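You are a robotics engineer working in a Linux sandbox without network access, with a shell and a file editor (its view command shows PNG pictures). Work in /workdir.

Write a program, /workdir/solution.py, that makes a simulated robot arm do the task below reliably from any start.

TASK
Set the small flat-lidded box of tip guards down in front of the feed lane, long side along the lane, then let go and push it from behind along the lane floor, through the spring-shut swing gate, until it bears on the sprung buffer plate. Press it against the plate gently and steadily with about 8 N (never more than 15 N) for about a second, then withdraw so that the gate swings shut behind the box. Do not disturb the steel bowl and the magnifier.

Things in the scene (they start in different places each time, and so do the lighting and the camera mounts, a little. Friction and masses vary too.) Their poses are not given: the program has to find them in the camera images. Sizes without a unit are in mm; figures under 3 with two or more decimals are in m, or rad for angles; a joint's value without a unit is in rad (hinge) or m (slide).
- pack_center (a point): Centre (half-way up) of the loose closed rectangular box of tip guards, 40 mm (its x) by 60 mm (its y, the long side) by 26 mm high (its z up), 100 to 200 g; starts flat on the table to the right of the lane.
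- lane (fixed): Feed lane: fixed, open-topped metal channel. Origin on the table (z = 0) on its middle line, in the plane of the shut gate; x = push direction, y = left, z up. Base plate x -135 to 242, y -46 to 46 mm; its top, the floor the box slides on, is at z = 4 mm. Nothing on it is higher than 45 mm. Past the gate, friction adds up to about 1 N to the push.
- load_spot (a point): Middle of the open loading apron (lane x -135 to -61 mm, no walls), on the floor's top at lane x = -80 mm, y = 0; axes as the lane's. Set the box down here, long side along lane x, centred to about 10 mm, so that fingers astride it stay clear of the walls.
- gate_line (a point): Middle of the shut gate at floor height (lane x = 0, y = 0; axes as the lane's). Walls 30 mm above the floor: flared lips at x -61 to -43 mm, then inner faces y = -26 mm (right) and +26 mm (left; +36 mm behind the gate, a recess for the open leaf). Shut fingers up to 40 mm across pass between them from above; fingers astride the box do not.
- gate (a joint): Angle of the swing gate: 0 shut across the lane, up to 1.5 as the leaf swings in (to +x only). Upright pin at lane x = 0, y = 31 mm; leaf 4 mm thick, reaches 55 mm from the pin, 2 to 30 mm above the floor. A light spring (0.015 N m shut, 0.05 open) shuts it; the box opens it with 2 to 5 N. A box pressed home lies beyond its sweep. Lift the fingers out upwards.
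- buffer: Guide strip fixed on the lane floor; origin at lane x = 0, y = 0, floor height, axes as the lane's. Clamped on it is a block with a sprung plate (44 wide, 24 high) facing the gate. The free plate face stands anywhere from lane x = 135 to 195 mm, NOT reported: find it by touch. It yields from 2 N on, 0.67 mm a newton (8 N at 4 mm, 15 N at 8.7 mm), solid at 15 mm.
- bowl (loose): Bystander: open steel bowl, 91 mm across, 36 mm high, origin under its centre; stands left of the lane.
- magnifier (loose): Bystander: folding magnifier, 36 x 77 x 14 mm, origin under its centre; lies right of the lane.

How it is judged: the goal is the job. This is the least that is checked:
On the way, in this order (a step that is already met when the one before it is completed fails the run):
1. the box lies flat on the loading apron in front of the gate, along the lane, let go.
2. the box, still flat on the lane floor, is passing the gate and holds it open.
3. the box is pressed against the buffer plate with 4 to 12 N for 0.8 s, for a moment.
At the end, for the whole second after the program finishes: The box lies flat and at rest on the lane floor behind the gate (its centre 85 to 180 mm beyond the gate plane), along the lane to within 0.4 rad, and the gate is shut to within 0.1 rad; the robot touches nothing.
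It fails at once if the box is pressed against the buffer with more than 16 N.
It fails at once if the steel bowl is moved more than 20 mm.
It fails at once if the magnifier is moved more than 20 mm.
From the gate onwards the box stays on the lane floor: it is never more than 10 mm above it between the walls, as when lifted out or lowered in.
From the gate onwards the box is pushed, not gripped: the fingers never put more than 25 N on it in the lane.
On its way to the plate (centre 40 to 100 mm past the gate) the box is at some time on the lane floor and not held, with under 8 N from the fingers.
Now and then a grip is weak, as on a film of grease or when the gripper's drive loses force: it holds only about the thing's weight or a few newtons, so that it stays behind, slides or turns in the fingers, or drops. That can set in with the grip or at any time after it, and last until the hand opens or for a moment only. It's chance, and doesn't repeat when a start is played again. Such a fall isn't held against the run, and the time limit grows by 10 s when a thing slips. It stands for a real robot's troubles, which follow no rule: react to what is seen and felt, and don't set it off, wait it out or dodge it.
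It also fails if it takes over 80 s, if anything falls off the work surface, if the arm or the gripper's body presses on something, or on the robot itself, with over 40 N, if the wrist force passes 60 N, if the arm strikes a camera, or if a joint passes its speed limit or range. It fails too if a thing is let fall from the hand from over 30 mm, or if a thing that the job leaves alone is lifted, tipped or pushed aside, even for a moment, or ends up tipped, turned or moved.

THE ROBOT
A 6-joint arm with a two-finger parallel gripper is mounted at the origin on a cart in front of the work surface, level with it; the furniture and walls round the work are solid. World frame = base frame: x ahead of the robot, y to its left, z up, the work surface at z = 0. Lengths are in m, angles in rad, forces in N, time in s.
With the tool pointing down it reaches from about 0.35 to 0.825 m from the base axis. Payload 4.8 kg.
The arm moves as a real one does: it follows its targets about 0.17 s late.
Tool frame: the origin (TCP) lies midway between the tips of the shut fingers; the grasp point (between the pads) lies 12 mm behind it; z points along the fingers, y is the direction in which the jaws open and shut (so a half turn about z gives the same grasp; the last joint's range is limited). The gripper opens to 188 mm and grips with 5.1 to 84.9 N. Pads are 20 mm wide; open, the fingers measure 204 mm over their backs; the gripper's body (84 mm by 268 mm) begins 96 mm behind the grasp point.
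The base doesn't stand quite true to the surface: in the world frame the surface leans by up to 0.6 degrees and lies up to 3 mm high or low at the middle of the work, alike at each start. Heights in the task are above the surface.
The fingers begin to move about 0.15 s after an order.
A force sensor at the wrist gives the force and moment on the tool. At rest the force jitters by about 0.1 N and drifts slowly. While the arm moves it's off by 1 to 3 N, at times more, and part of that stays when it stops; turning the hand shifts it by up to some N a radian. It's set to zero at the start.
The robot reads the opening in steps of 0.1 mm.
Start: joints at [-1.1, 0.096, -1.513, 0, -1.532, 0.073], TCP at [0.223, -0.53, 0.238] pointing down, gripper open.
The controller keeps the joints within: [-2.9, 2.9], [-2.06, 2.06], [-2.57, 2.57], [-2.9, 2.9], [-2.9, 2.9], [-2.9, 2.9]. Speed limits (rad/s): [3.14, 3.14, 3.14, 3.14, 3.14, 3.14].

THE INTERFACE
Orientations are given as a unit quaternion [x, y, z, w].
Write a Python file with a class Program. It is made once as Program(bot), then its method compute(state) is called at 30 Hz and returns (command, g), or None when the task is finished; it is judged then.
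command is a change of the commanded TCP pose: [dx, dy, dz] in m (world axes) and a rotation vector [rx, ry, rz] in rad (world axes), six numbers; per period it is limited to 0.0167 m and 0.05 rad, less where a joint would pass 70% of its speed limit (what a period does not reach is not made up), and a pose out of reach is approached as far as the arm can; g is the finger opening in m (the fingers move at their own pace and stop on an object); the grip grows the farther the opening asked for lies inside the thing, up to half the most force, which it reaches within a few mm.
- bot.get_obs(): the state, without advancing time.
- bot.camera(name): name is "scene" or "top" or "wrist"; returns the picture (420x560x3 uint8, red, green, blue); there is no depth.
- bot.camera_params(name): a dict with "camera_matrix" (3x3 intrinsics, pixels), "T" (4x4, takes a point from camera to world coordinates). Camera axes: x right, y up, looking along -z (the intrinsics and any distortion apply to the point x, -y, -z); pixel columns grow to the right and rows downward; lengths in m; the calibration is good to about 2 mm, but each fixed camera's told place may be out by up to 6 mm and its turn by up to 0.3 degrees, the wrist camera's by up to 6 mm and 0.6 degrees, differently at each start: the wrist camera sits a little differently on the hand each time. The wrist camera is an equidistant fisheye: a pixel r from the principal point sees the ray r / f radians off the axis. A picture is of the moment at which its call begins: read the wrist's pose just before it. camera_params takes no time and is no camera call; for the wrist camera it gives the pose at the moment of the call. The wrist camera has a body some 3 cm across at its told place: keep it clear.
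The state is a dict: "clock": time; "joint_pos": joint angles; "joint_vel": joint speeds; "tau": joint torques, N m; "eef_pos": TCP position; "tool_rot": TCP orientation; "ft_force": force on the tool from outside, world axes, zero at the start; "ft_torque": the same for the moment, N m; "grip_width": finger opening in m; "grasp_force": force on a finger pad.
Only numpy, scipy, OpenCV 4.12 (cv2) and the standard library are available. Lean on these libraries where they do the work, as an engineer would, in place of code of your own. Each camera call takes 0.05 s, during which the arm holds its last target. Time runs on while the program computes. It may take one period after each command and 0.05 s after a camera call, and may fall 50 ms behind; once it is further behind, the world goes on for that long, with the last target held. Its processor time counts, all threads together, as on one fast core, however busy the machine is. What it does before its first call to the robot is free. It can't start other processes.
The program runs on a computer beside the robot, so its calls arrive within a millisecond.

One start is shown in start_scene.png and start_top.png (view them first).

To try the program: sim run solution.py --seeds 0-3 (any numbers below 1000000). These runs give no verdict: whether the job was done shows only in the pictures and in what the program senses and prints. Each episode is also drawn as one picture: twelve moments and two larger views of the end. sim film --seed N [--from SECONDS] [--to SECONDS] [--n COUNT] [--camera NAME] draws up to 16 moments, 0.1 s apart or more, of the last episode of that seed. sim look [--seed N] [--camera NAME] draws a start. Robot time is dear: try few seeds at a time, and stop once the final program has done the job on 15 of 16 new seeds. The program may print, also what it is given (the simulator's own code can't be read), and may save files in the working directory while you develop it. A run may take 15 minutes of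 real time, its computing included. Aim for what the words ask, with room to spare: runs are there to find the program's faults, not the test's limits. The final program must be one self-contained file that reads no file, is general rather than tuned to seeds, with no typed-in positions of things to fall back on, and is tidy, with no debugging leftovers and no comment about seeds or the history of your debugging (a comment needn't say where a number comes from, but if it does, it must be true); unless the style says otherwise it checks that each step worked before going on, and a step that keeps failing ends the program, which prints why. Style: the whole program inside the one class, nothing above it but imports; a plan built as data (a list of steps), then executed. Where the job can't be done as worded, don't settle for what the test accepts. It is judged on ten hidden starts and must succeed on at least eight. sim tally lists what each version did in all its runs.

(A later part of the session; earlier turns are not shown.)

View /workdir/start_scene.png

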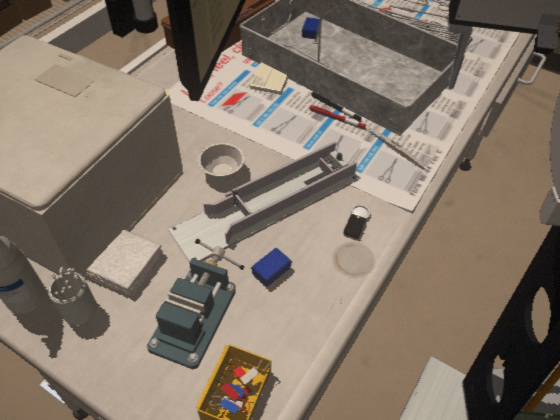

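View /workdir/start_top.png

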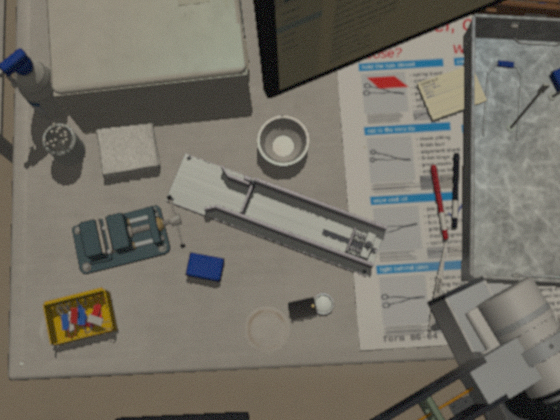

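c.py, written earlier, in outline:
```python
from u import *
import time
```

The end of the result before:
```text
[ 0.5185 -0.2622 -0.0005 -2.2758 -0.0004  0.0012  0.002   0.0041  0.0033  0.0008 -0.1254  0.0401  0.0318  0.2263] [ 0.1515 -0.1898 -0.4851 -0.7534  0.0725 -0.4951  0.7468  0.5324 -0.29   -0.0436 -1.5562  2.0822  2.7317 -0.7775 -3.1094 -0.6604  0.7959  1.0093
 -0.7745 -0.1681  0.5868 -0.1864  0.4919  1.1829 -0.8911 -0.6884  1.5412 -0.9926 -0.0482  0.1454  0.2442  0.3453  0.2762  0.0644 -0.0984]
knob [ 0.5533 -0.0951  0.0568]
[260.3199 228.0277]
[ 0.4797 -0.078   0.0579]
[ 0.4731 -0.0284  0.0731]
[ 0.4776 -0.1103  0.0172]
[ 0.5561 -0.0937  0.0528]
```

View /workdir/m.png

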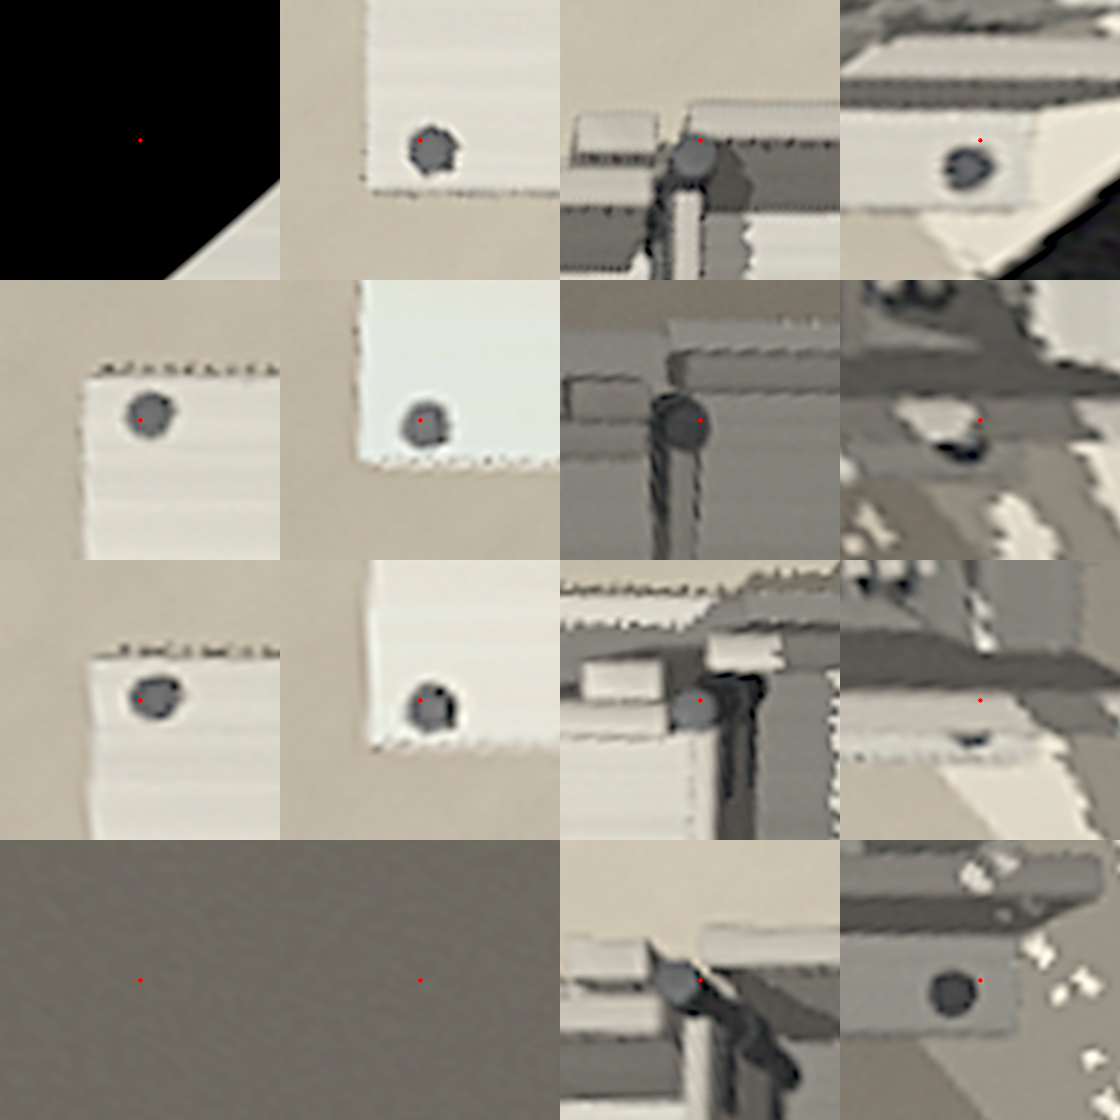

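```bash
cd /workdir; cat > b2.py <<'E'
exec(open('b.py').read().split('obs=')[0])
import itertools
S=np.array([[-.126,.04,.005],[-.126,-.04,.005],[.233,-.04,.005]])
W0=R.from_euler('z',-2.2758).apply(S-[[0,0,0],[0,0,0],[.005,.002,0]])+[.5185,-.2622,0]
obs=[(i,k,cen(i,proj(o[i]['wrist'][0],W0[k],True),7)) for i,k in((0,0),(0,1),(0,2),(1,1),(1,2),(2,0),(2,1),(3,0),(3,1),(4,2))]
print(obs)
A=np.linspace(0,2*np.pi,24,endpoint=False);N=np.c_[np.cos(A),np.sin(A)]
C=np.array(list(itertools.product((-.03,.03),(-.02,.02),(0,.026))))
sup={}
for i in(0,1):
    im=o[i]['wrist'][1].astype('f4');m=(im[...,2]>1.6*im[...,:2].max(2)+5).astype('u1')
    n,l,s,c=cv2.connectedComponentsWithStats(cv2.morphologyEx(m,cv2.MORPH_OPEN,np.ones((3,3))));j=1+s[1:,4].argmax();sup[i]=(np.argwhere(l==j)[:,::-1]@N.T).max(0)
for fs in(1e-5,.02):
  def cam(v,i):
    D=np.eye(4);D[:3,3]=v[4:7];D[:3,:3]=R.from_rotvec(v[7:10]).as_matrix();p=o[i]['wrist'][0];K=p['camera_matrix'].copy();K[0,0]*=1+v[12]
    return dict(camera_matrix=K,T=p['T']@D)
  def f(v):
    r=R.from_rotvec([v[10],v[11],0])*R.from_euler('z',v[3]);W=r.apply(S)+v[:3]
    B=r.apply(R.from_euler('z',v[15]).apply(C)+[v[13],v[14],0])+v[:3]
    return np.concatenate([(proj(cam(v,i),W[k],True)-uv)*2 for i,k,uv in obs]+[((proj(cam(v,i),B,True)@N.T).max(0)-sup[i]+v[16])*.7 for i in sup]+[v[4:7]/.004,v[7:10]/.007,[v[2]/.003,v[12]/fs],v[10:12]/.007])
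  s=least_squares(f,[.52,-.27,0,-2.3,0,0,0,0,0,0,0,0,0,0,-.12,0,0]);print(s.x,s.fun,s.cost)
  st=o[2]['st'];print(proj(cam(s.x,2),st['eef_pos']+R.from_quat(st['tool_rot']).apply([[.01,0,0],[.01,.045,0],[.01,-.045,0]]),True),'seen 260,233.4; 329,233;192.7,232')
E
python3 b2.py
```

```text
[(0, 0, array([287.8023,  27.9657])), (0, 1, array([245.9329,  73.2932])), (0, 2, array([441.9509, 243.5191])), (1, 1, array([229.5064,  46.1013])), (1, 2, array([490.3529, 283.3   ])), (2, 0, array([179.5697, 125.0677])), (2, 1, array([167.9747, 208.3156])), (3, 0, array([ 94.9013, 128.2143])), (3, 1, array([ 88.0754, 205.1277])), (4, 2, array([255.6198,  25.7993]))]
[ 0.5228 -0.2588 -0.0026 -2.2592 -0.004   0.0019  0.0049  0.0033  0.004   0.0049  0.0057  0.0034 -0.      0.0164 -0.1318 -0.0031 -2.696 ] [-1.5932 -1.8425  0.664  -1.1888 -0.2812  4.5125  1.2388 -2.1763 -1.0265 -1.907  -1.6343  2.8007  1.7499  0.2023 -0.3901  1.5766  1.8777 -1.5791
 -0.9099 -0.6875 -0.171  -0.3256 -0.6804 -0.3883  0.141   0.5322  0.7585  0.0798 -0.733  -0.0893  0.0044 -0.0309 -0.1927 -0.8322 -1.2101 -0.7262
 -0.2607  0.0939  0.3136 -0.3414 -1.1018 -0.995  -0.8329 -0.4957  0.7485  0.2282 -0.4363 -0.1882  0.5468  0.8021  0.7804  0.2145 -0.5884  0.1251
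  0.6256  0.6411  0.3905 -0.5589 -0.9836 -0.6072  1.0462  1.8721  1.9981  1.1345  0.0651 -0.329  -0.2266  0.1834 -0.9978  0.4641  1.228   0.4767
  0.5692  0.697  -0.8514 -0.0007  0.8144  0.4806] 45.97727906329864
[[266.2317 228.4826]
 [334.3412 228.6365]
 [199.5597 227.6846]] seen 260,233.4; 329,233;192.7,232
[ 0.5229 -0.2588 -0.0022 -2.259  -0.004   0.0019  0.0043  0.0031  0.004   0.005   0.0053  0.0035 -0.0026  0.0164 -0.1318 -0.0032 -2.7104] [-1.5574 -1.7189  0.7369 -1.1276 -0.3917  4.4488  1.2385 -2.328  -1.0091 -1.8984 -1.7187  2.7922  1.708   0.2344 -0.3601  1.6166  1.9744 -1.5678
 -0.9203 -0.7125 -0.1853 -0.344  -0.7023 -0.4154  0.1113  0.5012  0.7276  0.0504 -0.7595 -0.1141 -0.0167 -0.0474 -0.2041 -0.8386 -1.2203 -0.7316
 -0.2628  0.0946  0.3162 -0.3377 -1.0979 -0.9942 -0.8354 -0.5056  0.7653  0.25   -0.4116 -0.1698  0.5702  0.8283  0.8068  0.2387 -0.5687  0.1439
  0.6471  0.6632  0.4109 -0.5422 -0.9842 -0.6081  1.0475  1.8749  2.0014  1.1375  0.0668 -0.3289 -0.2203  0.1933 -1.0112  0.477   1.0706  0.4422
  0.573   0.7122 -0.7352 -0.1291  0.7506  0.5008] 45.893138110001146
[[266.3102 228.4863]
 [334.439  228.6459]
 [199.6206 227.6789]] seen 260,233.4; 329,233;192.7,232
```

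```bash
cd /workdir; cat > b3.py <<'E'
exec(open('b2.py').read().split('for fs in')[0].replace('print(obs)',''))
for fs,tw in((1e-5,0),(.02,0),(1e-5,2),(.02,2)):
  def cam(v,i):
    D=np.eye(4);D[:3,3]=v[4:7];D[:3,:3]=R.from_rotvec(v[7:10]).as_matrix();p=o[i]['wrist'][0];K=p['camera_matrix'].copy();K[0,0]*=1+v[12]
    return dict(camera_matrix=K,T=p['T']@D)
  st=o[2]['st']
  tip=lambda v:proj(cam(v,2),st['eef_pos']+R.from_quat(st['tool_rot']).apply([.01,0,0]),True)-[260,233]
  def f(v):
    r=R.from_rotvec([v[10],v[11],0])*R.from_euler('z',v[3]);S2=S.copy();S2[2,:2]+=v[17:19];W=r.apply(S2)+v[:3]
    C2=C-np.sign(C-[0,0,.013])*[v[19],v[19],v[20]]
    B=r.apply(R.from_euler('z',v[15]).apply(C2)+[v[13],v[14],0])+v[:3]
    return np.concatenate([(proj(cam(v,i),W[k],True)-uv)*2 for i,k,uv in obs]+[((proj(cam(v,i),B,True)@N.T).max(0)-sup[i]+v[16]+v[19]*325/(.39,.26)[i])*.7 for i in sup]+[v[4:7]/.004,v[7:10]/.007,[v[2]/.003,v[12]/fs],v[10:12]/.007,tip(v)*tw,[v[18]/.001]])
  s=least_squares(f,[.52,-.27,0,-2.3,0,0,0,0,0,0,0,0,0,0,-.12,0,0,0,0,0,0]);print(s.x,s.fun[:20],s.cost,'tip',tip(s.x),sep='\n')
E
python3 b3.py
```

```text
[ 0.519  -0.2593 -0.0007 -2.259  -0.0024 -0.0007  0.0011  0.0049  0.0064  0.0087 -0.0035  0.0117  0.      0.016  -0.1305 -0.0174 -0.3662 -0.0083
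  0.0007  0.0056  0.0152]
[-0.5545 -1.7899  0.7542 -0.6416 -1.6373  3.3098  0.0575 -2.4291 -0.3184 -1.5241 -0.3402  2.3222  2.2345  1.4367 -0.603   0.5875  1.0478 -1.2107
 -1.1192 -0.3978]
26.87880907615533
tip
[ 4.1879 -7.5844]
[ 0.519  -0.2593 -0.0008 -2.2591 -0.0024 -0.0007  0.0013  0.005   0.0064  0.0087 -0.0035  0.0117  0.0008  0.016  -0.1305 -0.0173 -0.3726 -0.0084
  0.0007  0.0056  0.0152]
[-0.5585 -1.8296  0.7323 -0.6543 -1.6144  3.3196  0.0474 -2.3798 -0.3206 -1.5259 -0.3033  2.3201  2.2551  1.4358 -0.6157  0.5647  1.0122 -1.2127
 -1.1172 -0.386 ]
26.871232521395136
tip
[ 4.1422 -7.6168]
[ 0.5192 -0.2608 -0.0116 -2.2665 -0.0001  0.0035 -0.0091  0.0018  0.0109  0.0036  0.0002  0.0071  0.      0.016  -0.1302 -0.0164 -0.3498 -0.0073
  0.0007  0.0055  0.0153]
[ 0.1327 -2.4807  1.1249 -1.0875 -1.6461  4.1559 -0.4842 -2.2682 -1.4984  0.0553 -0.3474  1.9713  2.2054  1.1612 -0.5812  1.3508  1.3214 -0.5676
 -3.2749 -0.2187]
47.89276480005151
tip
[ 0.9424 -0.7959]
[ 0.5191 -0.2608 -0.0121 -2.2666 -0.0001  0.0035 -0.0082  0.0021  0.0106  0.0036  0.0004  0.0072  0.004   0.016  -0.1302 -0.0159 -0.3761 -0.0075
  0.0007  0.0055  0.0155]
[ 0.082  -2.6829  1.0086 -1.1931 -1.4966  4.2096 -0.4356 -2.029  -1.4846  0.0317 -0.1979  2.0079  2.2885  1.1438 -0.6447  1.2762  1.1573 -0.5803
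 -3.225  -0.1304]
47.703602389588006
tip
[ 0.9043 -0.8092]
```

```bash
cd /workdir; python3 -c "
from c import *
out=[]
for k in K:
  d=pickle.load(open(f'd/s_{k}.pkl','rb'));p,im=d['wrist'];st=d['st']
  uv=proj(p,st['eef_pos']+R.from_quat(st['tool_rot']).apply([[.01,.094,0],[-.01,.094,0]]),True)
  v=cv2.resize(im[210:270,375:435,::-1],None,fx=5,fy=5,interpolation=2)
  for q in uv: cv2.circle(v,tuple(((q-[375,210]+.5)*5).astype(int)),3,(0,0,255),-1)
  out.append(v)
cv2.imwrite('m.png',np.vstack([np.hstack(out[i:i+5]) for i in range(0,20,5)]))
print(p.keys())
"
```

View /workdir/m.png

```text
dict_keys(['camera_matrix', 'T'])
```

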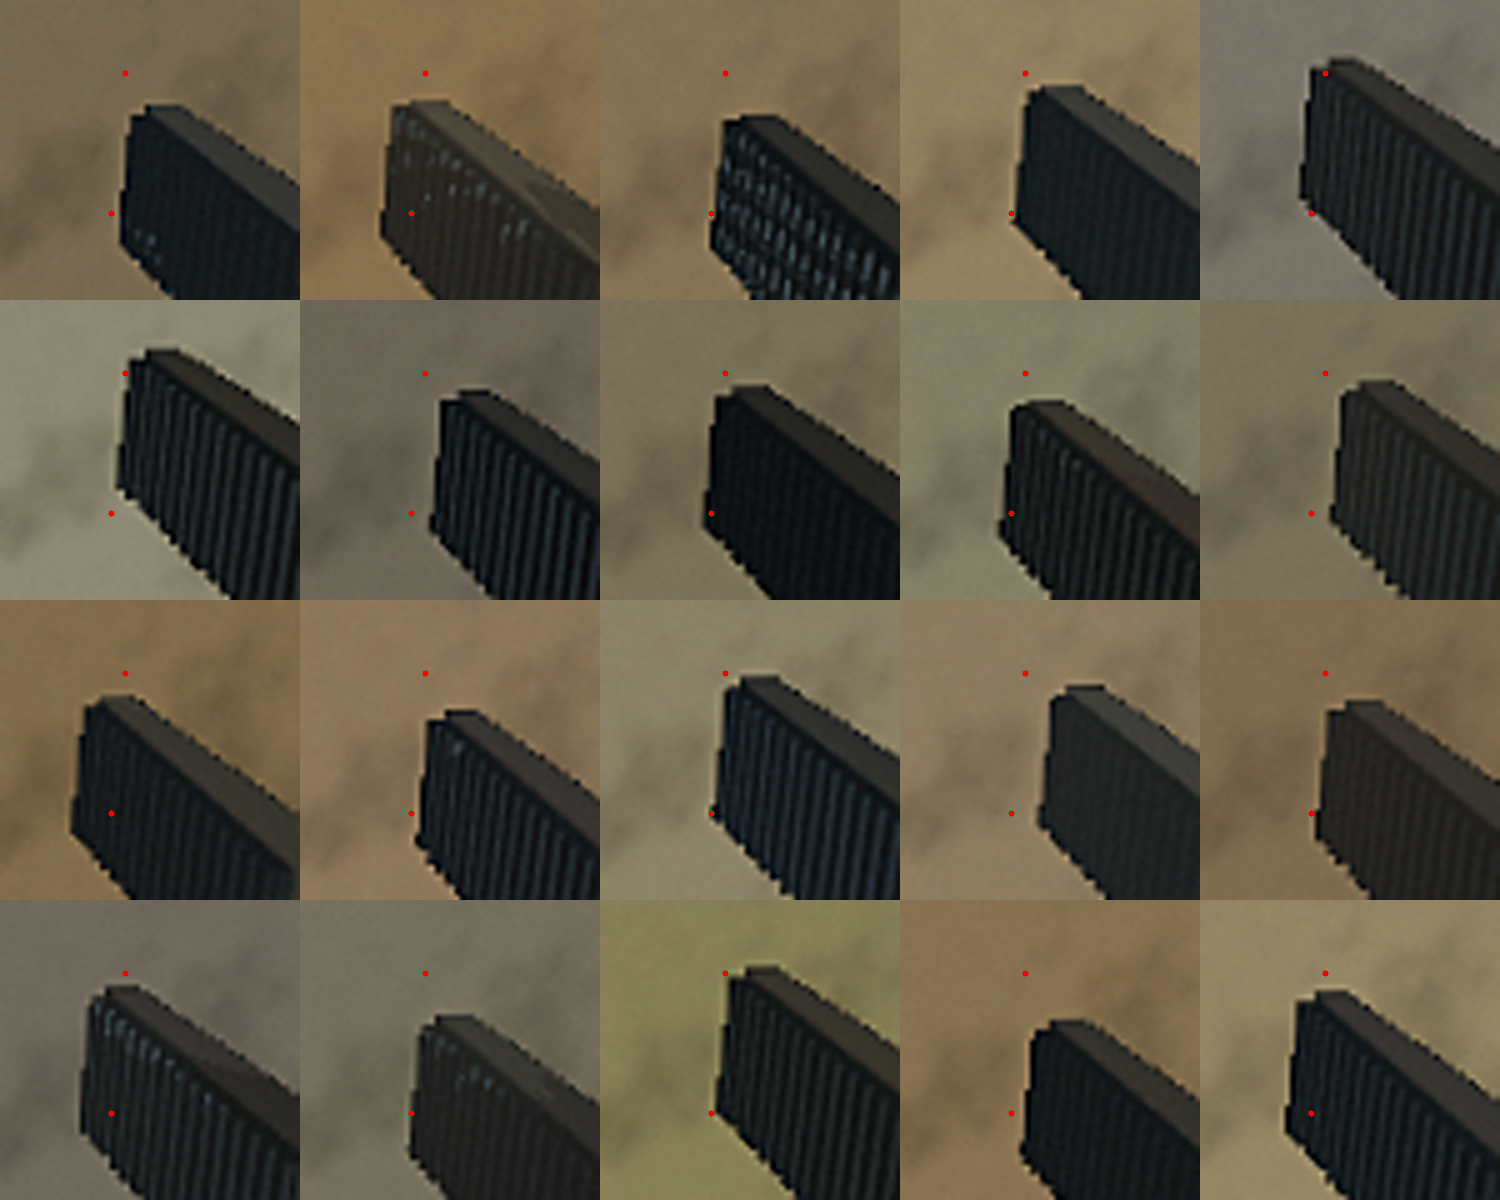

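```bash
cd /workdir; cat > solution.py <<'E'
import itertools

import cv2
import numpy as np
from scipy.ndimage import map_coordinates
from scipy.optimize import least_squares
from scipy.spatial.transform import Rotation


class Program:
    """Loads the box on the apron, pushes it through the gate and presses it home.

    The box is gripped by its ends, so that the long hand lies along the lane. Where the
    cabinet behind the apron is close, the hand leans and swings away from it.
    Units are m, rad, N and s. Steps are generators that yield one command per period.
    """

    class Failed(Exception):
        """A step did not work; `resume` overrides where the plan is taken up again."""

        def __init__(self, why, resume=None):
            super().__init__(why)
            self.resume = resume

    DT = 1 / 30
    MAX_TRIES = 3

    # Lane, in its own frame.
    FLOOR = 0.004
    OUTLINE = [(-0.135, -0.05), (0.242, -0.05), (0.242, 0.05), (-0.135, 0.05)]
    WALLS = [[(-0.061, -0.041), (-0.043, -0.028), (0.24, -0.028)],
             [(-0.061, 0.041), (-0.043, 0.028), (0.0, 0.028)],
             [(0.0, 0.038), (0.24, 0.038)],
             [(0.0, 0.031), (0.0, -0.024)]]
    SCREWS = np.array([[-0.126, 0.04, 0.005], [-0.126, -0.04, 0.005], [0.226, -0.04, 0.005]])
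    LOAD_X = -0.076
    PLATE_NEAREST, PLATE_FARTHEST = 0.135, 0.195
    PLATE_STIFFNESS = 1500.0

    # Box: half its length, width and height, and the rounding of its edges.
    BOX = np.array([0.030, 0.020, 0.013])
    BOX_ROUNDING = 0.004

    # Hand, in the tool frame.
    FINGERS = (0.010, 0.0085)       # half the size of the shut fingers in x and y
    PAD_CORNER_X = 0.009
    HAND_CORNERS = np.array(
        list(itertools.product((-0.028, 0.028), (-0.134, 0.134), (-0.108, -0.21)))
        + list(itertools.product((0.085,), (0.0, 0.03), (-0.185, -0.215))))

    # Motion and force.
    OPEN, GRIP, SHUT = 0.074, 0.050, 0.0
    TRAVEL_Z = 0.085                # fingertips above the lane and the clutter next to it
    TIP_CLEARANCE = 0.008
    CABINET_MARGIN = 0.02
    MAX_LEAN = np.radians(20)
    MAX_SKEW = np.radians(4)
    MAX_SWING = np.radians(28)
    WRIST_LENGTH, MIN_WRIST_RADIUS = 0.37, 0.305
    BUMP_FORCE = 12.0
    PRESS_FORCE = 8.5               # 8 N on the plate, plus the floor's friction
    PRESS_TIME = 1.1

    def __init__(self, bot):
        self.bot = bot
        # Each step: name, action, and the step to resume from if it fails.
        self.plan = [
            ("overview", self.overview, "overview"),
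            ("survey lane", self.survey_lane, "survey lane"),
            ("locate box", self.locate_box, "locate box"),
            ("grip box", self.grip_box, "locate box"),
            ("carry box", self.carry_box, "locate box"),
            ("set box down", self.set_box_down, "locate box"),
            ("check loading", self.check_loading, "locate box"),
            ("get behind box", self.get_behind_box, "locate box"),
            ("push through gate", self.push_through_gate, "push through gate"),
            ("touch plate", self.touch_plate, "touch plate"),
            ("press", self.press, "touch plate"),
            ("withdraw", self.withdraw, "withdraw"),
            ("check result", self.check_result, "check result"),
        ]
        self.state = bot.get_obs()
        self.adopt_measured_pose()
        self.home = (self.pos, self.rot)
        self.opening = self.state["grip_width"]
        self.holding = False
        self.camera_shift = np.zeros(3)
        self.failures = {name: 0 for name, _, _ in self.plan}
        self.runner = self.execute()

    def compute(self, state):
        self.state = state
        return next(self.runner, None)

    def execute(self):
        names = [name for name, _, _ in self.plan]
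        index = 0
        while index < len(self.plan):
            name, action, resume = self.plan[index]
            try:
                skip_to = yield from action()
                index = names.index(skip_to) if skip_to else index + 1
            except self.Failed as failure:
                self.failures[name] += 1
                if self.failures[name] >= self.MAX_TRIES:
                    print(f"Giving up at '{name}': {failure}")
                    return
                print(f"'{name}' failed at {self.state['clock']:.1f} s: {failure}")
                index = names.index(failure.resume or resume)
        print("Done: the box is home and the gate is shut.")

    # ---------------------------------------------------------------- steps

    def overview(self):
        """Finds the lane, the box and the cabinet roughly, from above."""
        yield from self.wait(0.2)
        self.camera_shift += self.fingertip_error(self.snap("wrist"))
        top = self.snap("top")
        self.match_lane(top)
        self.fit_screws([top])
        self.cabinet_x = self.find_cabinet(top)
        self.box_guess = self.find_box(top)
        if self.box_guess is None:
            raise self.Failed("no box beside the lane")
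        self.box_start = self.box_guess

    def survey_lane(self):
        """Refines the lane's pose with the wrist camera, the hand turned as it will push."""
        self.opening = self.OPEN
        height = 0.11 + 0.025 * self.failures["survey lane"]
        views = []
        for x, y in ((0.14, -0.11), (-0.03, -0.07)):
            yield from self.move(self.from_lane([x, y, height]), self.hand(self.lane_yaw))
            yield from self.settle()
            views.append(self.snap("wrist"))
        if not self.fit_screws(views):
            raise self.Failed("the lane's screws were not found")

    def locate_box(self):
        """Measures the box from close above, wherever it started or fell."""
        if self.box_guess is None:
            yield from self.search_for_box()
        centre, yaw = self.box_guess
        self.box_guess = None
        yield from self.hover(centre, yaw)
        view = self.snap("wrist")
        if not self.fit_flat_box(view):
            yield from self.lay_box_flat(view)
            self.box_guess = self.box_start
            raise self.Failed("the box was not lying flat")
        return "get behind box" if self.box_is_loaded() else None

    def grip_box(self):
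        """Grips the ends of the box, leaning as much as setting it down will need."""
        self.lean, _ = self.stance(self.from_lane([self.LOAD_X, 0, 0]))
        room = np.hypot(*self.box_centre[:2]) - self.MIN_WRIST_RADIUS
        self.lean = float(np.clip(room / self.WRIST_LENGTH, 0, self.lean))
        rot = self.hand(self.box_yaw, self.lean)
        yield from self.grip(self.tcp_for(self.box_centre, rot), rot, 2 * self.BOX[0])

    def carry_box(self):
        centre = self.from_lane([self.LOAD_X, 0, self.FLOOR + self.BOX[2]])
        _, swing = self.stance(centre, self.lean)
        rot = self.hand(self.lane_yaw + min(swing, self.MAX_SKEW), self.lean)
        self.load_tcp = self.tcp_for(centre, rot)
        yield from self.rise()
        yield from self.move([*self.load_tcp[:2], self.TRAVEL_Z], rot)

    def set_box_down(self):
        yield from self.put_down(self.load_tcp)

    def check_loading(self):
        yield from self.rise(0.05)
        yield from self.settle()
        if not (self.fit_flat_box(self.snap("wrist")) and self.box_is_loaded()):
            raise self.Failed("the box does not lie straight on the apron")

    def get_behind_box(self):
        x = self.to_lane(self.box_centre)[0] - self.BOX[0] - 0.006
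        tcp, rot = self.pusher_pose(x)
        self.opening = self.SHUT
        yield from self.wait_for_fingers()
        yield from self.move([*tcp[:2], self.pos[2]], rot, speed=0.1)
        yield from self.settle()
        yield from self.move(tcp, rot, speed=0.04, bump=6.0)
        yield from self.settle()
        self.push_x = x

    def push_through_gate(self):
        """Pushes until the box is just short of the nearest place the plate can be."""
        end = self.PLATE_NEAREST - 2 * self.BOX[0] - 0.008
        zero = yield from self.mean_push_force(0.2)
        speed = 0.0
        while self.push_x < end:
            if self.push_force() - zero > self.BUMP_FORCE:
                yield from self.back_off(0.012)
                raise self.Failed("the box jammed on its way through the gate")
            speed = min(speed + 0.08 * self.DT, 0.035, 0.008 + 2 * (end - self.push_x))
            yield self.push(speed)
        yield from self.wait(0.3)

    def touch_plate(self):
        """Creeps on until the plate pushes back, then unloads the fingers again."""
        end = self.PLATE_FARTHEST - 2 * self.BOX[0] + 0.015
        zero = yield from self.mean_push_force(0.2)
        felt = 0
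        while felt < 3:
            if self.push_x > end:
                raise self.Failed("no buffer plate was felt")
            yield self.push(0.01)
            felt = felt + 1 if self.push_force() - zero > 3.0 else 0
        yield from self.back_off(0.007)

    def press(self):
        """Zeroes the force at rest, then builds it up slowly and holds it."""
        zero = yield from self.mean_push_force(0.3)
        end, deadline = self.push_x + 0.013, self.state["clock"] + 8.0
        held = 0.0
        while held < self.PRESS_TIME:
            error = self.PRESS_FORCE - (self.push_force() - zero)
            if error < -4.0 or self.push_x > end or self.state["clock"] > deadline:
                yield from self.back_off(0.01)
                raise self.Failed("the pressing force did not settle")
            held = held + self.DT if abs(error) < 1.0 else 0.0
            yield self.push(np.clip(2.5 * error / self.PLATE_STIFFNESS, -0.004, 0.004))

    def withdraw(self):
        """Lets the plate relax, then lifts the fingers out."""
        if not self.failures["withdraw"]:
            yield from self.back_off(0.009)
        yield from self.rise(speed=0.08)

    def check_result(self):
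        self.opening = 0.12
        x = 0.11 + 0.02 * self.failures["check result"]
        yield from self.move(self.from_lane([x, -0.066, 0.1]), self.hand(self.lane_yaw))
        yield from self.settle()
        view = self.snap("wrist")
        found = self.find_box(view)
        if found is None or not 0.085 < self.to_lane(found[0])[0] < 0.18:
            raise self.Failed("the box is not seen behind the gate")
        if not self.gate_is_shut(view):
            raise self.Failed("the gate is not seen shut")

    # ---------------------------------------------------------------- handling the box

    def hover(self, centre, yaw):
        lean, swing = self.stance(centre, yaw=yaw)
        yield from self.move([*centre[:2], self.TRAVEL_Z], self.hand(yaw, lean, swing))
        yield from self.settle()

    def grip(self, tcp, rot, width):
        self.opening = width + self.OPEN - 2 * self.BOX[0]
        yield from self.move([*tcp[:2], max(self.pos[2] - 0.02, tcp[2] + 0.04)], rot)
        yield from self.settle()
        yield from self.move(tcp, rot, speed=0.06, bump=8.0)
        yield from self.wait(0.1)
        self.opening = width + self.GRIP - 2 * self.BOX[0]
        yield from self.wait_for_fingers()
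        self.held_width = self.state["grip_width"]
        if abs(self.held_width - width) > 0.004:
            raise self.Failed("the fingers did not close squarely on the box")
        self.holding = True

    def put_down(self, tcp):
        """Lowers the box until the ground carries it, and lets go."""
        yield from self.move(tcp + [0, 0, 0.02], speed=0.08)
        yield from self.wait(0.3)
        zero = self.state["ft_force"][2]
        while self.state["ft_force"][2] - zero < 3.5:
            if self.pos[2] < tcp[2] - 0.01:
                raise self.Failed("the box did not touch down")
            speed = 0.02 if self.pos[2] > tcp[2] + 0.004 else 0.008
            yield self.command(self.pos - [0, 0, speed * self.DT], self.rot)
        yield self.command([*self.pos[:2], self.state["eef_pos"][2]], self.rot)
        yield from self.let_go()

    def let_go(self):
        self.holding = False
        self.opening = self.OPEN
        yield from self.wait_for_fingers()
        yield from self.wait(0.2)

    def search_for_box(self):
        """Looks for a box that is not where it should be, first from here, then from afar."""
        if self.holding:
            tcp = self.tcp_for(self.box_start[0], self.rot)
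            yield from self.rise()
            yield from self.move([*tcp[:2], self.TRAVEL_Z])
            yield from self.put_down(tcp)
        if self.opening != self.SHUT:
            yield from self.let_go()
        yield from self.rise()
        yield from self.let_go()
        self.box_guess = self.find_box(self.snap("wrist"))
        if self.box_guess is None:
            lookout = self.from_lane([0.1, -0.1, 0.12]), self.hand(self.lane_yaw)
            yield from self.move(*lookout)
            yield from self.move(*self.home)
            self.box_guess = self.find_box(self.snap("top"))
            yield from self.move(*lookout)
        if self.box_guess is None:
            raise self.Failed("the box is nowhere to be seen")

    def lay_box_flat(self, view):
        """Takes a fallen box that is propped up or on edge back to where it started."""
        yield from self.move(self.pos + [-0.07, -0.04, 0])
        yield from self.settle()
        centre, axes = self.fit_tilted_box([view, self.snap("wrist")])
        across = 0 if abs(axes[0, 2]) < 0.7 else 1
        jaws = axes[across] * -np.sign(axes[across, 1])
        yaw = np.arctan2(jaws[1], jaws[0])
        pitch = np.clip(np.arcsin(jaws[2]), -0.35, 0.35)
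        up = axes[2] * np.sign(axes[2, 2])
        roll = np.arctan2(up @ [np.sin(yaw), -np.cos(yaw), 0], up[2])
        least_lean = -self.MAX_LEAN if self.to_lane(centre)[1] < -0.08 else 0.0
        lean = np.clip(roll, least_lean, self.MAX_LEAN)
        rot = self.hand(yaw, lean) * Rotation.from_euler("x", -pitch)
        yield from self.grip(centre, rot, 2 * self.BOX[across])
        start, start_yaw = self.box_start
        rot = self.hand(start_yaw, np.clip(lean - roll, -1.4 * self.MAX_LEAN, self.MAX_LEAN))
        yield from self.rise()
        yield from self.move([*start[:2], self.TRAVEL_Z], rot)
        yield from self.put_down(start)
        yield from self.rise()

    def box_is_loaded(self):
        x, y, _ = self.to_lane(self.box_centre)
        return -0.095 < x < -0.065 and abs(y) < 0.008 and abs(self.box_yaw - self.lane_yaw) < 0.14

    # ---------------------------------------------------------------- poses

    def from_lane(self, points):
        return np.asarray(points) @ self.about_z(self.lane_yaw).T + self.lane_origin

    def to_lane(self, points):
        return (points - self.lane_origin) @ self.about_z(self.lane_yaw)

    @staticmethod
    def about_z(angle):
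        return Rotation.from_euler("z", angle).as_matrix()

    @staticmethod
    def hand(yaw, lean=0.0, swing=0.0):
        """Tool down, jaws along the heading yaw + swing, leaning to the right of `yaw`."""
        return (Rotation.from_euler("ZXZ", [yaw, lean, swing + np.pi / 2])
                * Rotation.from_euler("x", np.pi))

    def tcp_for(self, box_centre, rot):
        return box_centre + rot.apply([0, 0, self.BOX[2] - self.TIP_CLEARANCE])

    def stance(self, tcp, max_lean=MAX_LEAN, yaw=None):
        """The least lean, and after that swing, that keeps the hand off the cabinet."""
        effort = np.linspace(0, 2, 41)
        lean = max_lean * np.minimum(effort, 1)
        swing = self.MAX_SWING * np.maximum(effort - 1, 0)
        heading = np.full_like(effort, self.lane_yaw if yaw is None else yaw)
        rots = Rotation.from_euler("ZXZ", np.c_[heading, lean, swing + np.pi / 2]).as_matrix()
        reach = tcp[0] + (rots[:, 0] @ (self.HAND_CORNERS * [1, -1, -1]).T).max(axis=1)
        gap = np.maximum.accumulate(self.cabinet_x - reach)
        return tuple(np.interp(self.CABINET_MARGIN, gap, angles) for angles in (lean, swing))

    def pusher_pose(self, x):
        """Tool pose with the shut fingers' leading face or edge at lane (x, 0)."""
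        half_width, half_depth = self.FINGERS
        lean, swing = self.stance(self.from_lane([x - half_depth, 0, 0]))
        back = half_depth * np.cos(swing) + half_width * np.sin(swing)
        left = 0.01 * np.tan(lean) + 0.006 * min(swing / 0.2, 1)
        height = self.FLOOR + self.TIP_CLEARANCE + half_width * np.sin(lean)
        return self.from_lane([x - back, left, height]), self.hand(self.lane_yaw, lean, swing)

    # ---------------------------------------------------------------- motion and force

    def adopt_measured_pose(self):
        self.pos = np.array(self.state["eef_pos"])
        self.rot = Rotation.from_quat(self.state["tool_rot"])

    def command(self, pos, rot):
        if self.holding and self.state["grip_width"] < self.held_width - 0.005:
            self.holding = False
            raise self.Failed("the box slipped out of the fingers")
        step = np.r_[pos - self.pos, (rot * self.rot.inv()).as_rotvec()]
        self.pos, self.rot = np.array(pos), rot
        return step, self.opening

    def wait(self, seconds):
        for _ in range(round(seconds / self.DT)):
            yield self.command(self.pos, self.rot)

    def settle(self):
        yield from self.wait(0.4)
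        self.adopt_measured_pose()

    def wait_for_fingers(self):
        yield from self.wait(0.25)
        for _ in range(30):
            width = self.state["grip_width"]
            yield from self.wait(0.1)
            if abs(self.state["grip_width"] - width) < 0.0003:
                return

    def move(self, pos, rot=None, speed=0.18, bump=BUMP_FORCE):
        """Smooth straight move at a mean `speed`; stops if it meets anything."""
        start_pos, start_rot, start_force = self.pos, self.rot, self.state["ft_force"]
        shift = pos - start_pos
        turn = np.zeros(3) if rot is None else (rot * start_rot.inv()).as_rotvec()
        duration = max(np.linalg.norm(shift) / speed, np.linalg.norm(turn[:2]) / 0.4,
                       abs(turn[2]) / 0.8, 0.35)
        for u in np.linspace(0, 1, round(duration / self.DT) + 1)[1:]:
            if np.linalg.norm(self.state["ft_force"] - start_force) > bump and (
                    np.linalg.norm(self.state["ft_force"]) > np.linalg.norm(start_force)):
                retreat = 0.002 * shift / max(np.linalg.norm(shift), 0.002)
                step = np.clip(self.state["eef_pos"] - retreat - self.pos, -0.04, 0.04) / 3
                for _ in range(3):
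                    yield self.command(self.pos + step, self.rot)
                yield from self.settle()
                raise self.Failed("the hand met something on its way")
            share = u * u * (3 - 2 * u)
            yield self.command(start_pos + share * shift,
                               Rotation.from_rotvec(share * turn) * start_rot)

    def rise(self, height=TRAVEL_Z, speed=0.1):
        yield from self.move([*self.pos[:2], max(height, self.pos[2])], speed=speed)

    def push(self, speed):
        self.push_x += speed * self.DT
        return self.command(*self.pusher_pose(self.push_x))

    def back_off(self, distance, speed=0.012):
        for _ in range(round(distance / speed / self.DT)):
            yield self.push(-speed)
        yield from self.wait(0.3)

    def push_force(self):
        return -self.state["ft_force"] @ self.about_z(self.lane_yaw)[:, 0]

    def mean_push_force(self, seconds):
        samples = []
        for command in self.wait(seconds):
            yield command
            samples.append(self.push_force())
        return np.mean(samples)

    # ---------------------------------------------------------------- cameras

    def snap(self, name):
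        params = self.bot.camera_params(name)
        image = self.bot.camera(name)
        pose, intrinsics = np.array(params["T"]), np.array(params["camera_matrix"])
        fisheye = name == "wrist"
        grey = cv2.cvtColor(image, cv2.COLOR_RGB2GRAY).astype(np.float32)
        return {"image": image, "log_grey": np.log(grey + 10), "fisheye": fisheye,
                "focal": intrinsics[0, 0], "principal": intrinsics[:2, 2],
                "axes": pose[:3, :3] * [1, -1, -1],
                "place": pose[:3, 3] + (self.rot.apply(self.camera_shift) if fisheye else 0)}

    @staticmethod
    def project(view, points):
        local = (points - view["place"]) @ view["axes"]
        side, depth = local[..., :2], local[..., 2:]
        radius = np.linalg.norm(side, axis=-1, keepdims=True) + 1e-12
        scale = np.arctan2(radius, depth) / radius if view["fisheye"] else 1 / depth
        return view["principal"] + view["focal"] * scale * side

    @staticmethod
    def unproject(view, pixels, height):
        side = (pixels - view["principal"]) / view["focal"]
        if view["fisheye"]:
            angle = np.linalg.norm(side, axis=1, keepdims=True) + 1e-12
            side = side * np.tan(angle) / angle
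        rays = np.c_[side, np.ones(len(side))] @ view["axes"].T
        return view["place"] + rays * (height - view["place"][2]) / rays[:, 2:]

    @staticmethod
    def grid(xs, ys, z):
        return np.stack(np.meshgrid(xs, ys, [z]), axis=-1)[:, :, 0]

    def sample(self, view, points, image=None):
        return cv2.remap(view["log_grey"] if image is None else image,
                         self.project(view, points).astype(np.float32), None, cv2.INTER_LINEAR)

    def fingertip_error(self, view):
        """Sideways error of the wrist camera's told place, from the corner of an open pad."""
        self.adopt_measured_pose()
        corner = self.pos + self.rot.apply([self.PAD_CORNER_X, self.state["grip_width"] / 2, 0])
        left, top = np.round(self.project(view, corner)).astype(int) - 22
        patch = cv2.cvtColor(view["image"][top:top + 50, left:left + 50], cv2.COLOR_RGB2GRAY)
        _, dark = cv2.threshold(patch, 0, 1, cv2.THRESH_BINARY_INV | cv2.THRESH_OTSU)
        contours, _ = cv2.findContours(dark, cv2.RETR_EXTERNAL, cv2.CHAIN_APPROX_NONE)
        finger = max(contours, key=cv2.contourArea)[:, 0] + [left, top]
        seen = self.unproject(view, finger[[np.argmin(finger @ [2, 1])]], corner[2])[0]
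        error = self.rot.inv().apply(corner - seen)
        return error if np.linalg.norm(error) < 0.011 else np.zeros(3)

    # ---------------------------------------------------------------- seeing the lane

    def match_lane(self, view):
        """Rough lane pose: the best match of its walls that has the box on its right."""
        cell, half, middle = 0.0025, 80, np.array([0.055, 0])
        thin_dark = cv2.morphologyEx(cv2.GaussianBlur(view["log_grey"], (0, 0), 0.7),
                                     cv2.MORPH_BLACKHAT,
                                     cv2.getStructuringElement(cv2.MORPH_ELLIPSE, (11, 11)))
        bench = self.grid(np.arange(0.05, 1.0, cell), np.arange(-0.85, 0.4, cell), 0.018)
        plan_view = self.sample(view, bench, np.minimum(thin_dark, 0.35))
        matches = []
        for yaw in np.radians(np.arange(-180, 180, 2)):
            turn = self.about_z(yaw)[:2, :2]
            outline, *lines = [np.int32(16 * ((line - middle) @ turn.T / cell + half))
                               for line in [self.OUTLINE] + self.WALLS]
            blank = np.zeros((2 * half + 1, 2 * half + 1), np.uint8)
            walls = cv2.polylines(blank.copy(), lines, False, 255, 2, cv2.LINE_AA, 4)
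            plate = cv2.fillPoly(blank, [outline], 1, cv2.LINE_8, 4)
            template = np.float32(walls / walls.sum() - plate / plate.sum())
            _, score, _, (col, row) = cv2.minMaxLoc(
                cv2.matchTemplate(plan_view, template, cv2.TM_CCORR))
            matches.append((score, yaw, *(bench[row + half, col + half, :2] - turn @ middle)))
        for score, yaw, x, y in sorted(matches, reverse=True)[:10]:
            self.lane_origin, self.lane_yaw = np.array([x, y, 0]), yaw
            box = self.find_box(view)
            if score > 0.06 and box is not None and self.to_lane(box[0])[1] < 0:
                return
        raise self.Failed("no lane with a box on its right is in view")

    def screw_response(self, view, points):
        """How much darker a spot is than most of a ring round it, on a 0.5 mm grid."""
        patch = cv2.GaussianBlur(self.sample(view, points), (0, 0), 1.0)
        ring = [np.roll(patch, (round(10 * np.sin(a)), round(10 * np.cos(a))), (0, 1))
                for a in np.arange(12) * np.pi / 6]
        surround = np.sort(ring, axis=0)[1:4].mean(axis=0)
        response = np.where(patch > 0, surround - cv2.GaussianBlur(patch, (0, 0), 3.0), 0)
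        return cv2.GaussianBlur(np.clip(response, 0, 1), (0, 0), 1.5)

    def fit_screws(self, views):
        """Fits the lane's pose to the screws in its base plate; False if too few agree."""
        span, cell = 0.03, 0.0005
        ticks = np.arange(-span, span + cell / 2, cell)
        offsets = self.grid(ticks, ticks, 0)
        patches = [(k, self.screw_response(view, self.from_lane(screw + offsets)))
                   for view in views for k, screw in enumerate(self.SCREWS)]
        shifts = np.arange(-0.02, 0.0201, 0.001)
        dx, dy, turn = (a.ravel() for a in np.meshgrid(shifts, shifts, np.arange(-8, 9) * 0.005))
        cells = [(np.array([dy + turn * x, dx - turn * y]) + span) / cell for x, y, _ in self.SCREWS]
        votes = sum(map_coordinates(cv2.dilate(np.sqrt(response), np.ones((7, 7))), cells[k], order=0)
                    for k, response in patches)
        found, seen = [], []
        for k, response in patches:
            row, col = np.round(cells[k][:, np.argmax(votes)]).astype(int)
            near = cv2.circle(np.zeros(response.shape, np.uint8), (int(col), int(row)), 8, 1, -1)
            _, peak, _, (col, row) = cv2.minMaxLoc(response, near)
            if peak > 0.12:
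                found.append(k)
                seen.append(self.from_lane(self.SCREWS[k] + offsets[row, col]))
        if len(found) <= len(views) or len(set(found)) < 2:
            return False

        def misfit(pose):
            screws = self.SCREWS[found] @ self.about_z(pose[2]).T + [*pose[:2], 0]
            return np.r_[(screws - seen)[:, :2].ravel(), 0.05 * (pose[2] - self.lane_yaw)] * 1000

        fit = least_squares(misfit, [*self.lane_origin[:2], self.lane_yaw], loss="soft_l1")
        self.lane_origin, self.lane_yaw = np.array([*fit.x[:2], 0]), fit.x[2]
        return True

    def find_cabinet(self, view):
        """World x of the foot of the dark upright face beyond the apron."""
        x, y, _ = self.from_lane([-0.13, 0, 0])
        xs = np.arange(x, x + 0.3, 0.002)
        strip = self.sample(view, self.grid(xs, y + np.arange(0, 0.06, 0.002), 0))
        profile = np.median(strip, axis=0)
        dark = profile < np.median(profile[:15]) - 0.3
        run = np.flatnonzero(np.convolve(dark, np.ones(15), "valid") == 15)
        return xs[run[0]] if len(run) else xs[-1]

    def gate_is_shut(self, view):
        """A shut leaf shows as a straight edge right across the lane at the gate."""
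        points = self.grid(np.arange(-0.01, 0.012, 0.001), np.arange(-0.018, 0.022, 0.001), 0.034)
        patch = self.sample(view, self.from_lane(points))
        edge = cv2.dilate(np.abs(patch[:, 2:] - patch[:, :-2]), np.ones((1, 3)))
        return np.percentile(edge, 20, axis=0).max() > 0.1

    # ---------------------------------------------------------------- seeing the box

    def box_outline(self, view):
        """Pixel outline of the box-sized blue patch nearest to the gate, or None."""
        image = view["image"].astype(np.float32)
        blue = np.uint8(image[..., 2] > 1.6 * np.maximum(image[..., 0], image[..., 1]) + 5)
        blue = cv2.morphologyEx(blue, cv2.MORPH_OPEN, np.ones((3, 3)))
        best, nearest = None, 0.28
        for contour in cv2.findContours(blue, cv2.RETR_EXTERNAL, cv2.CHAIN_APPROX_SIMPLE)[0]:
            outline = cv2.convexHull(contour)[:, 0]
            points = self.unproject(view, outline, self.BOX[2])
            _, size, _ = cv2.minAreaRect(np.float32(points[:, :2]))
            distance = np.linalg.norm(points.mean(axis=0) - self.lane_origin)
            if min(size) > 0.022 and 0.035 < max(size) < 0.09 and distance < nearest:
                best, nearest = outline, distance
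        return best

    def find_box(self, view):
        """Rough centre and heading (within -pi to 0) of the box, or None."""
        outline = self.box_outline(view)
        if outline is None:
            return None
        points = self.unproject(view, outline, self.BOX[2])
        centre, (length, width), angle = cv2.minAreaRect(np.float32(points[:, :2]))
        yaw = np.radians(angle if length > width else angle + 90)
        return np.array([*centre, self.BOX[2]]), yaw % np.pi - np.pi

    def outline_misfit(self, view, outline, centre, turn):
        """Gaps in mm, all round, between an outline and that of a box in the given pose."""
        angles = np.arange(32) * np.pi / 16
        normals = np.array([np.cos(angles), np.sin(angles)])
        core = np.array(list(itertools.product((-1, 1), repeat=3))) * (self.BOX - self.BOX_ROUNDING)
        model = self.project(view, core @ turn.T + centre)
        gaps = (outline @ normals).max(axis=0) + 0.5 - (model @ normals).max(axis=0)
        pixel_size = np.linalg.norm(centre - view["place"]) / view["focal"]
        return 1000 * (gaps * pixel_size - self.BOX_ROUNDING)

    def fit_flat_box(self, view):
        """Measures the box as lying on the table or the lane; False if that does not fit."""
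        rough = self.find_box(view)
        if rough is None:
            raise self.Failed("the box is not under the hand")
        centre, yaw = rough
        outline = self.box_outline(view)
        height = self.BOX[2] + (self.FLOOR if abs(self.to_lane(centre)[1]) < 0.046 else 0)
        fit = least_squares(
            lambda p: self.outline_misfit(view, outline, np.r_[p[:2], height], self.about_z(p[2])),
            [*centre[:2], yaw], x_scale=[0.001, 0.001, 0.03])
        self.box_centre, self.box_yaw = np.r_[fit.x[:2], height], fit.x[2]
        self.box_misfit = np.sqrt(np.mean(fit.fun ** 2))
        return self.box_misfit < 1.6

    def fit_tilted_box(self, views):
        """Centre and axes (rows: length, width, height) of a box lying anyhow."""
        outlines = [self.box_outline(view) for view in views]
        if any(outline is None for outline in outlines):
            raise self.Failed("the fallen box is hidden")
        centre, yaw = self.find_box(views[0])

        def misfit(pose):
            turn = Rotation.from_rotvec(pose[3:]).as_matrix()
            return np.concatenate([self.outline_misfit(view, outline, pose[:3], turn)
                                   for view, outline in zip(views, outlines)])

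        starts = Rotation.from_euler("ZYX", [
            (yaw, 0.5, 0), (yaw, -0.5, 0), (yaw, 0, 0.7), (yaw, 0, -0.7), (yaw, 0, 1.5),
            (yaw + np.pi / 2, 1.5, 0)])
        fit = min((least_squares(misfit, np.r_[centre, start], x_scale=[0.001] * 3 + [0.03] * 3,
                                 max_nfev=30) for start in starts.as_rotvec()),
                  key=lambda result: result.cost)
        return fit.x[:3], Rotation.from_rotvec(fit.x[3:]).as_matrix().T
E
cat > off.py <<'E'
from c import *
from solution import Program
class Bot:
    def __init__(s,d): s.d=d
    def get_obs(s): return s.d['st']
    def camera(s,n): return s.d[n][1]
    def camera_params(s,n): return s.d[n][0]
if __name__=='__main__':
  for i,k in enumerate(K):
    p=Program(Bot(pickle.load(open(f'd/s_{k}.pkl','rb'))));t=time.process_time();list(p.overview());t=time.process_time()-t
    print(i,p.camera_shift[:2]*1e3,p.lane_origin[:2],round(np.degrees(p.lane_yaw),1),p.fit_screws([p.snap('top')]),round(p.cabinet_x,3),p.box_guess[0][:2],round(np.degrees(p.box_guess[1])),np.degrees(p.stance(p.from_lane([-.076,0,0]))).round(),np.degrees(p.stance(p.from_lane([-.12,0,0]))).round(),round(t,2))
    if i==2:q=p
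  o=pickle.load(open('d/p1.pkl','rb'));V=[];out=[]
  for d in o:
    q.bot=Bot(d);q.state=d['st'];q.adopt_measured_pose();V.append(q.snap('wrist'))
  for v in V: print(q.fit_screws([v]),q.lane_origin,np.degrees(q.lane_yaw),q.gate_is_shut(v))
  for v in V[:2]+V[4:]:
    print(q.fit_flat_box(v),q.box_centre,q.box_yaw,q.box_misfit,q.outline_misfit(v,q.box_outline(v),q.box_centre,q.about_z(q.box_yaw)).round(1))
E
python3 off.py
```

```text
0 [ 5.1796 -1.5923] [ 0.5631 -0.2604] -126.6 True 0.713 [ 0.4386 -0.1869] -73 [12.  0.] [20.  9.] 0.31
1 [3.6524 4.4183] [ 0.5274 -0.2148] -114.0 False 0.702 [ 0.4044 -0.1534] -91 [0. 0.] [0. 0.] 0.27
2 [ 5.8639 -0.207 ] [ 0.5243 -0.2618] -131.2 True 0.714 [ 0.4188 -0.191 ] -131 [0. 0.] [13.  0.] 0.27
3 [ 1.6461 -1.2455] [ 0.5088 -0.272 ] -121.4 True 0.709 [ 0.4021 -0.1782] -115 [0. 0.] [0. 0.] 0.26
4 [-1.2036  1.9666] [ 0.5527 -0.2504] -131.5 True 0.701 [ 0.4365 -0.1678] -124 [20.  2.] [20. 20.] 0.28
5 [-2.5509 -0.815 ] [ 0.5054 -0.2488] -115.6 True 0.704 [ 0.4016 -0.1689] -105 [0. 0.] [0. 0.] 0.27
6 [ 3.0599 -2.8444] [ 0.5364 -0.2626] -125.4 True 0.708 [ 0.4028 -0.2249] -107 [0. 0.] [12.  0.] 0.27
7 [2.3014 0.9287] [ 0.5432 -0.2269] -128.2 True 0.708 [ 0.4536 -0.1457] -78 [5. 0.] [20.  3.] 0.27
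8 [4.413  1.4144] [ 0.5226 -0.2243] -117.5 True 0.705 [ 0.3795 -0.1925] -96 [0. 0.] [0. 0.] 0.28
9 [ 2.3802 -2.804 ] [ 0.5631 -0.2619] -117.6 True 0.713 [ 0.4463 -0.2301] -62 [0. 0.] [7. 0.] 0.27
10 [3.6522 5.1259] [ 0.5928 -0.5793] -6.0 False 0.762 [ 0.7528 -0.7883] -5 [0. 0.] [0. 0.] 0.28
11 [ 5.8754 -0.9236] [ 0.5028 -0.2527] -132.1 True 0.698 [ 0.4298 -0.1575] -128 [0. 0.] [11.  0.] 0.27
12 [ 1.6342 -0.5145] [ 0.5185 -0.2214] -129.5 True 0.705 [ 0.4064 -0.1227] -126 [0. 0.] [11.  0.] 0.27
13 [ 3.122 -4.355] [ 0.5119 -0.2233] -123.7 True 0.712 [ 0.3833 -0.1666] -87 [0. 0.] [0. 0.] 0.25
14 [ 4.4689 -0.792 ] [ 0.5512 -0.2528] -115.8 True 0.706 [ 0.4222 -0.212 ] -73 [0. 0.] [1. 0.] 0.26
Traceback (most recent call last):
  File "/workdir/off.py", line 10, in <module>
    p=Program(Bot(pickle.load(open(f'd/s_{k}.pkl','rb'))));t=time.process_time();list(p.overview());t=time.process_time()-t
                                                                                 ~~~~^^^^^^^^^^^^^^
  File "/workdir/solution.py", line 119, in overview
    self.match_lane(top)
    ~~~~~~~~~~~~~~~^^^^^
  File "/workdir/solution.py", line 522, in match_lane
    raise self.Failed("no lane with a box on its right is in view")
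solution.Program.Failed: no lane with a box on its right is in view
```

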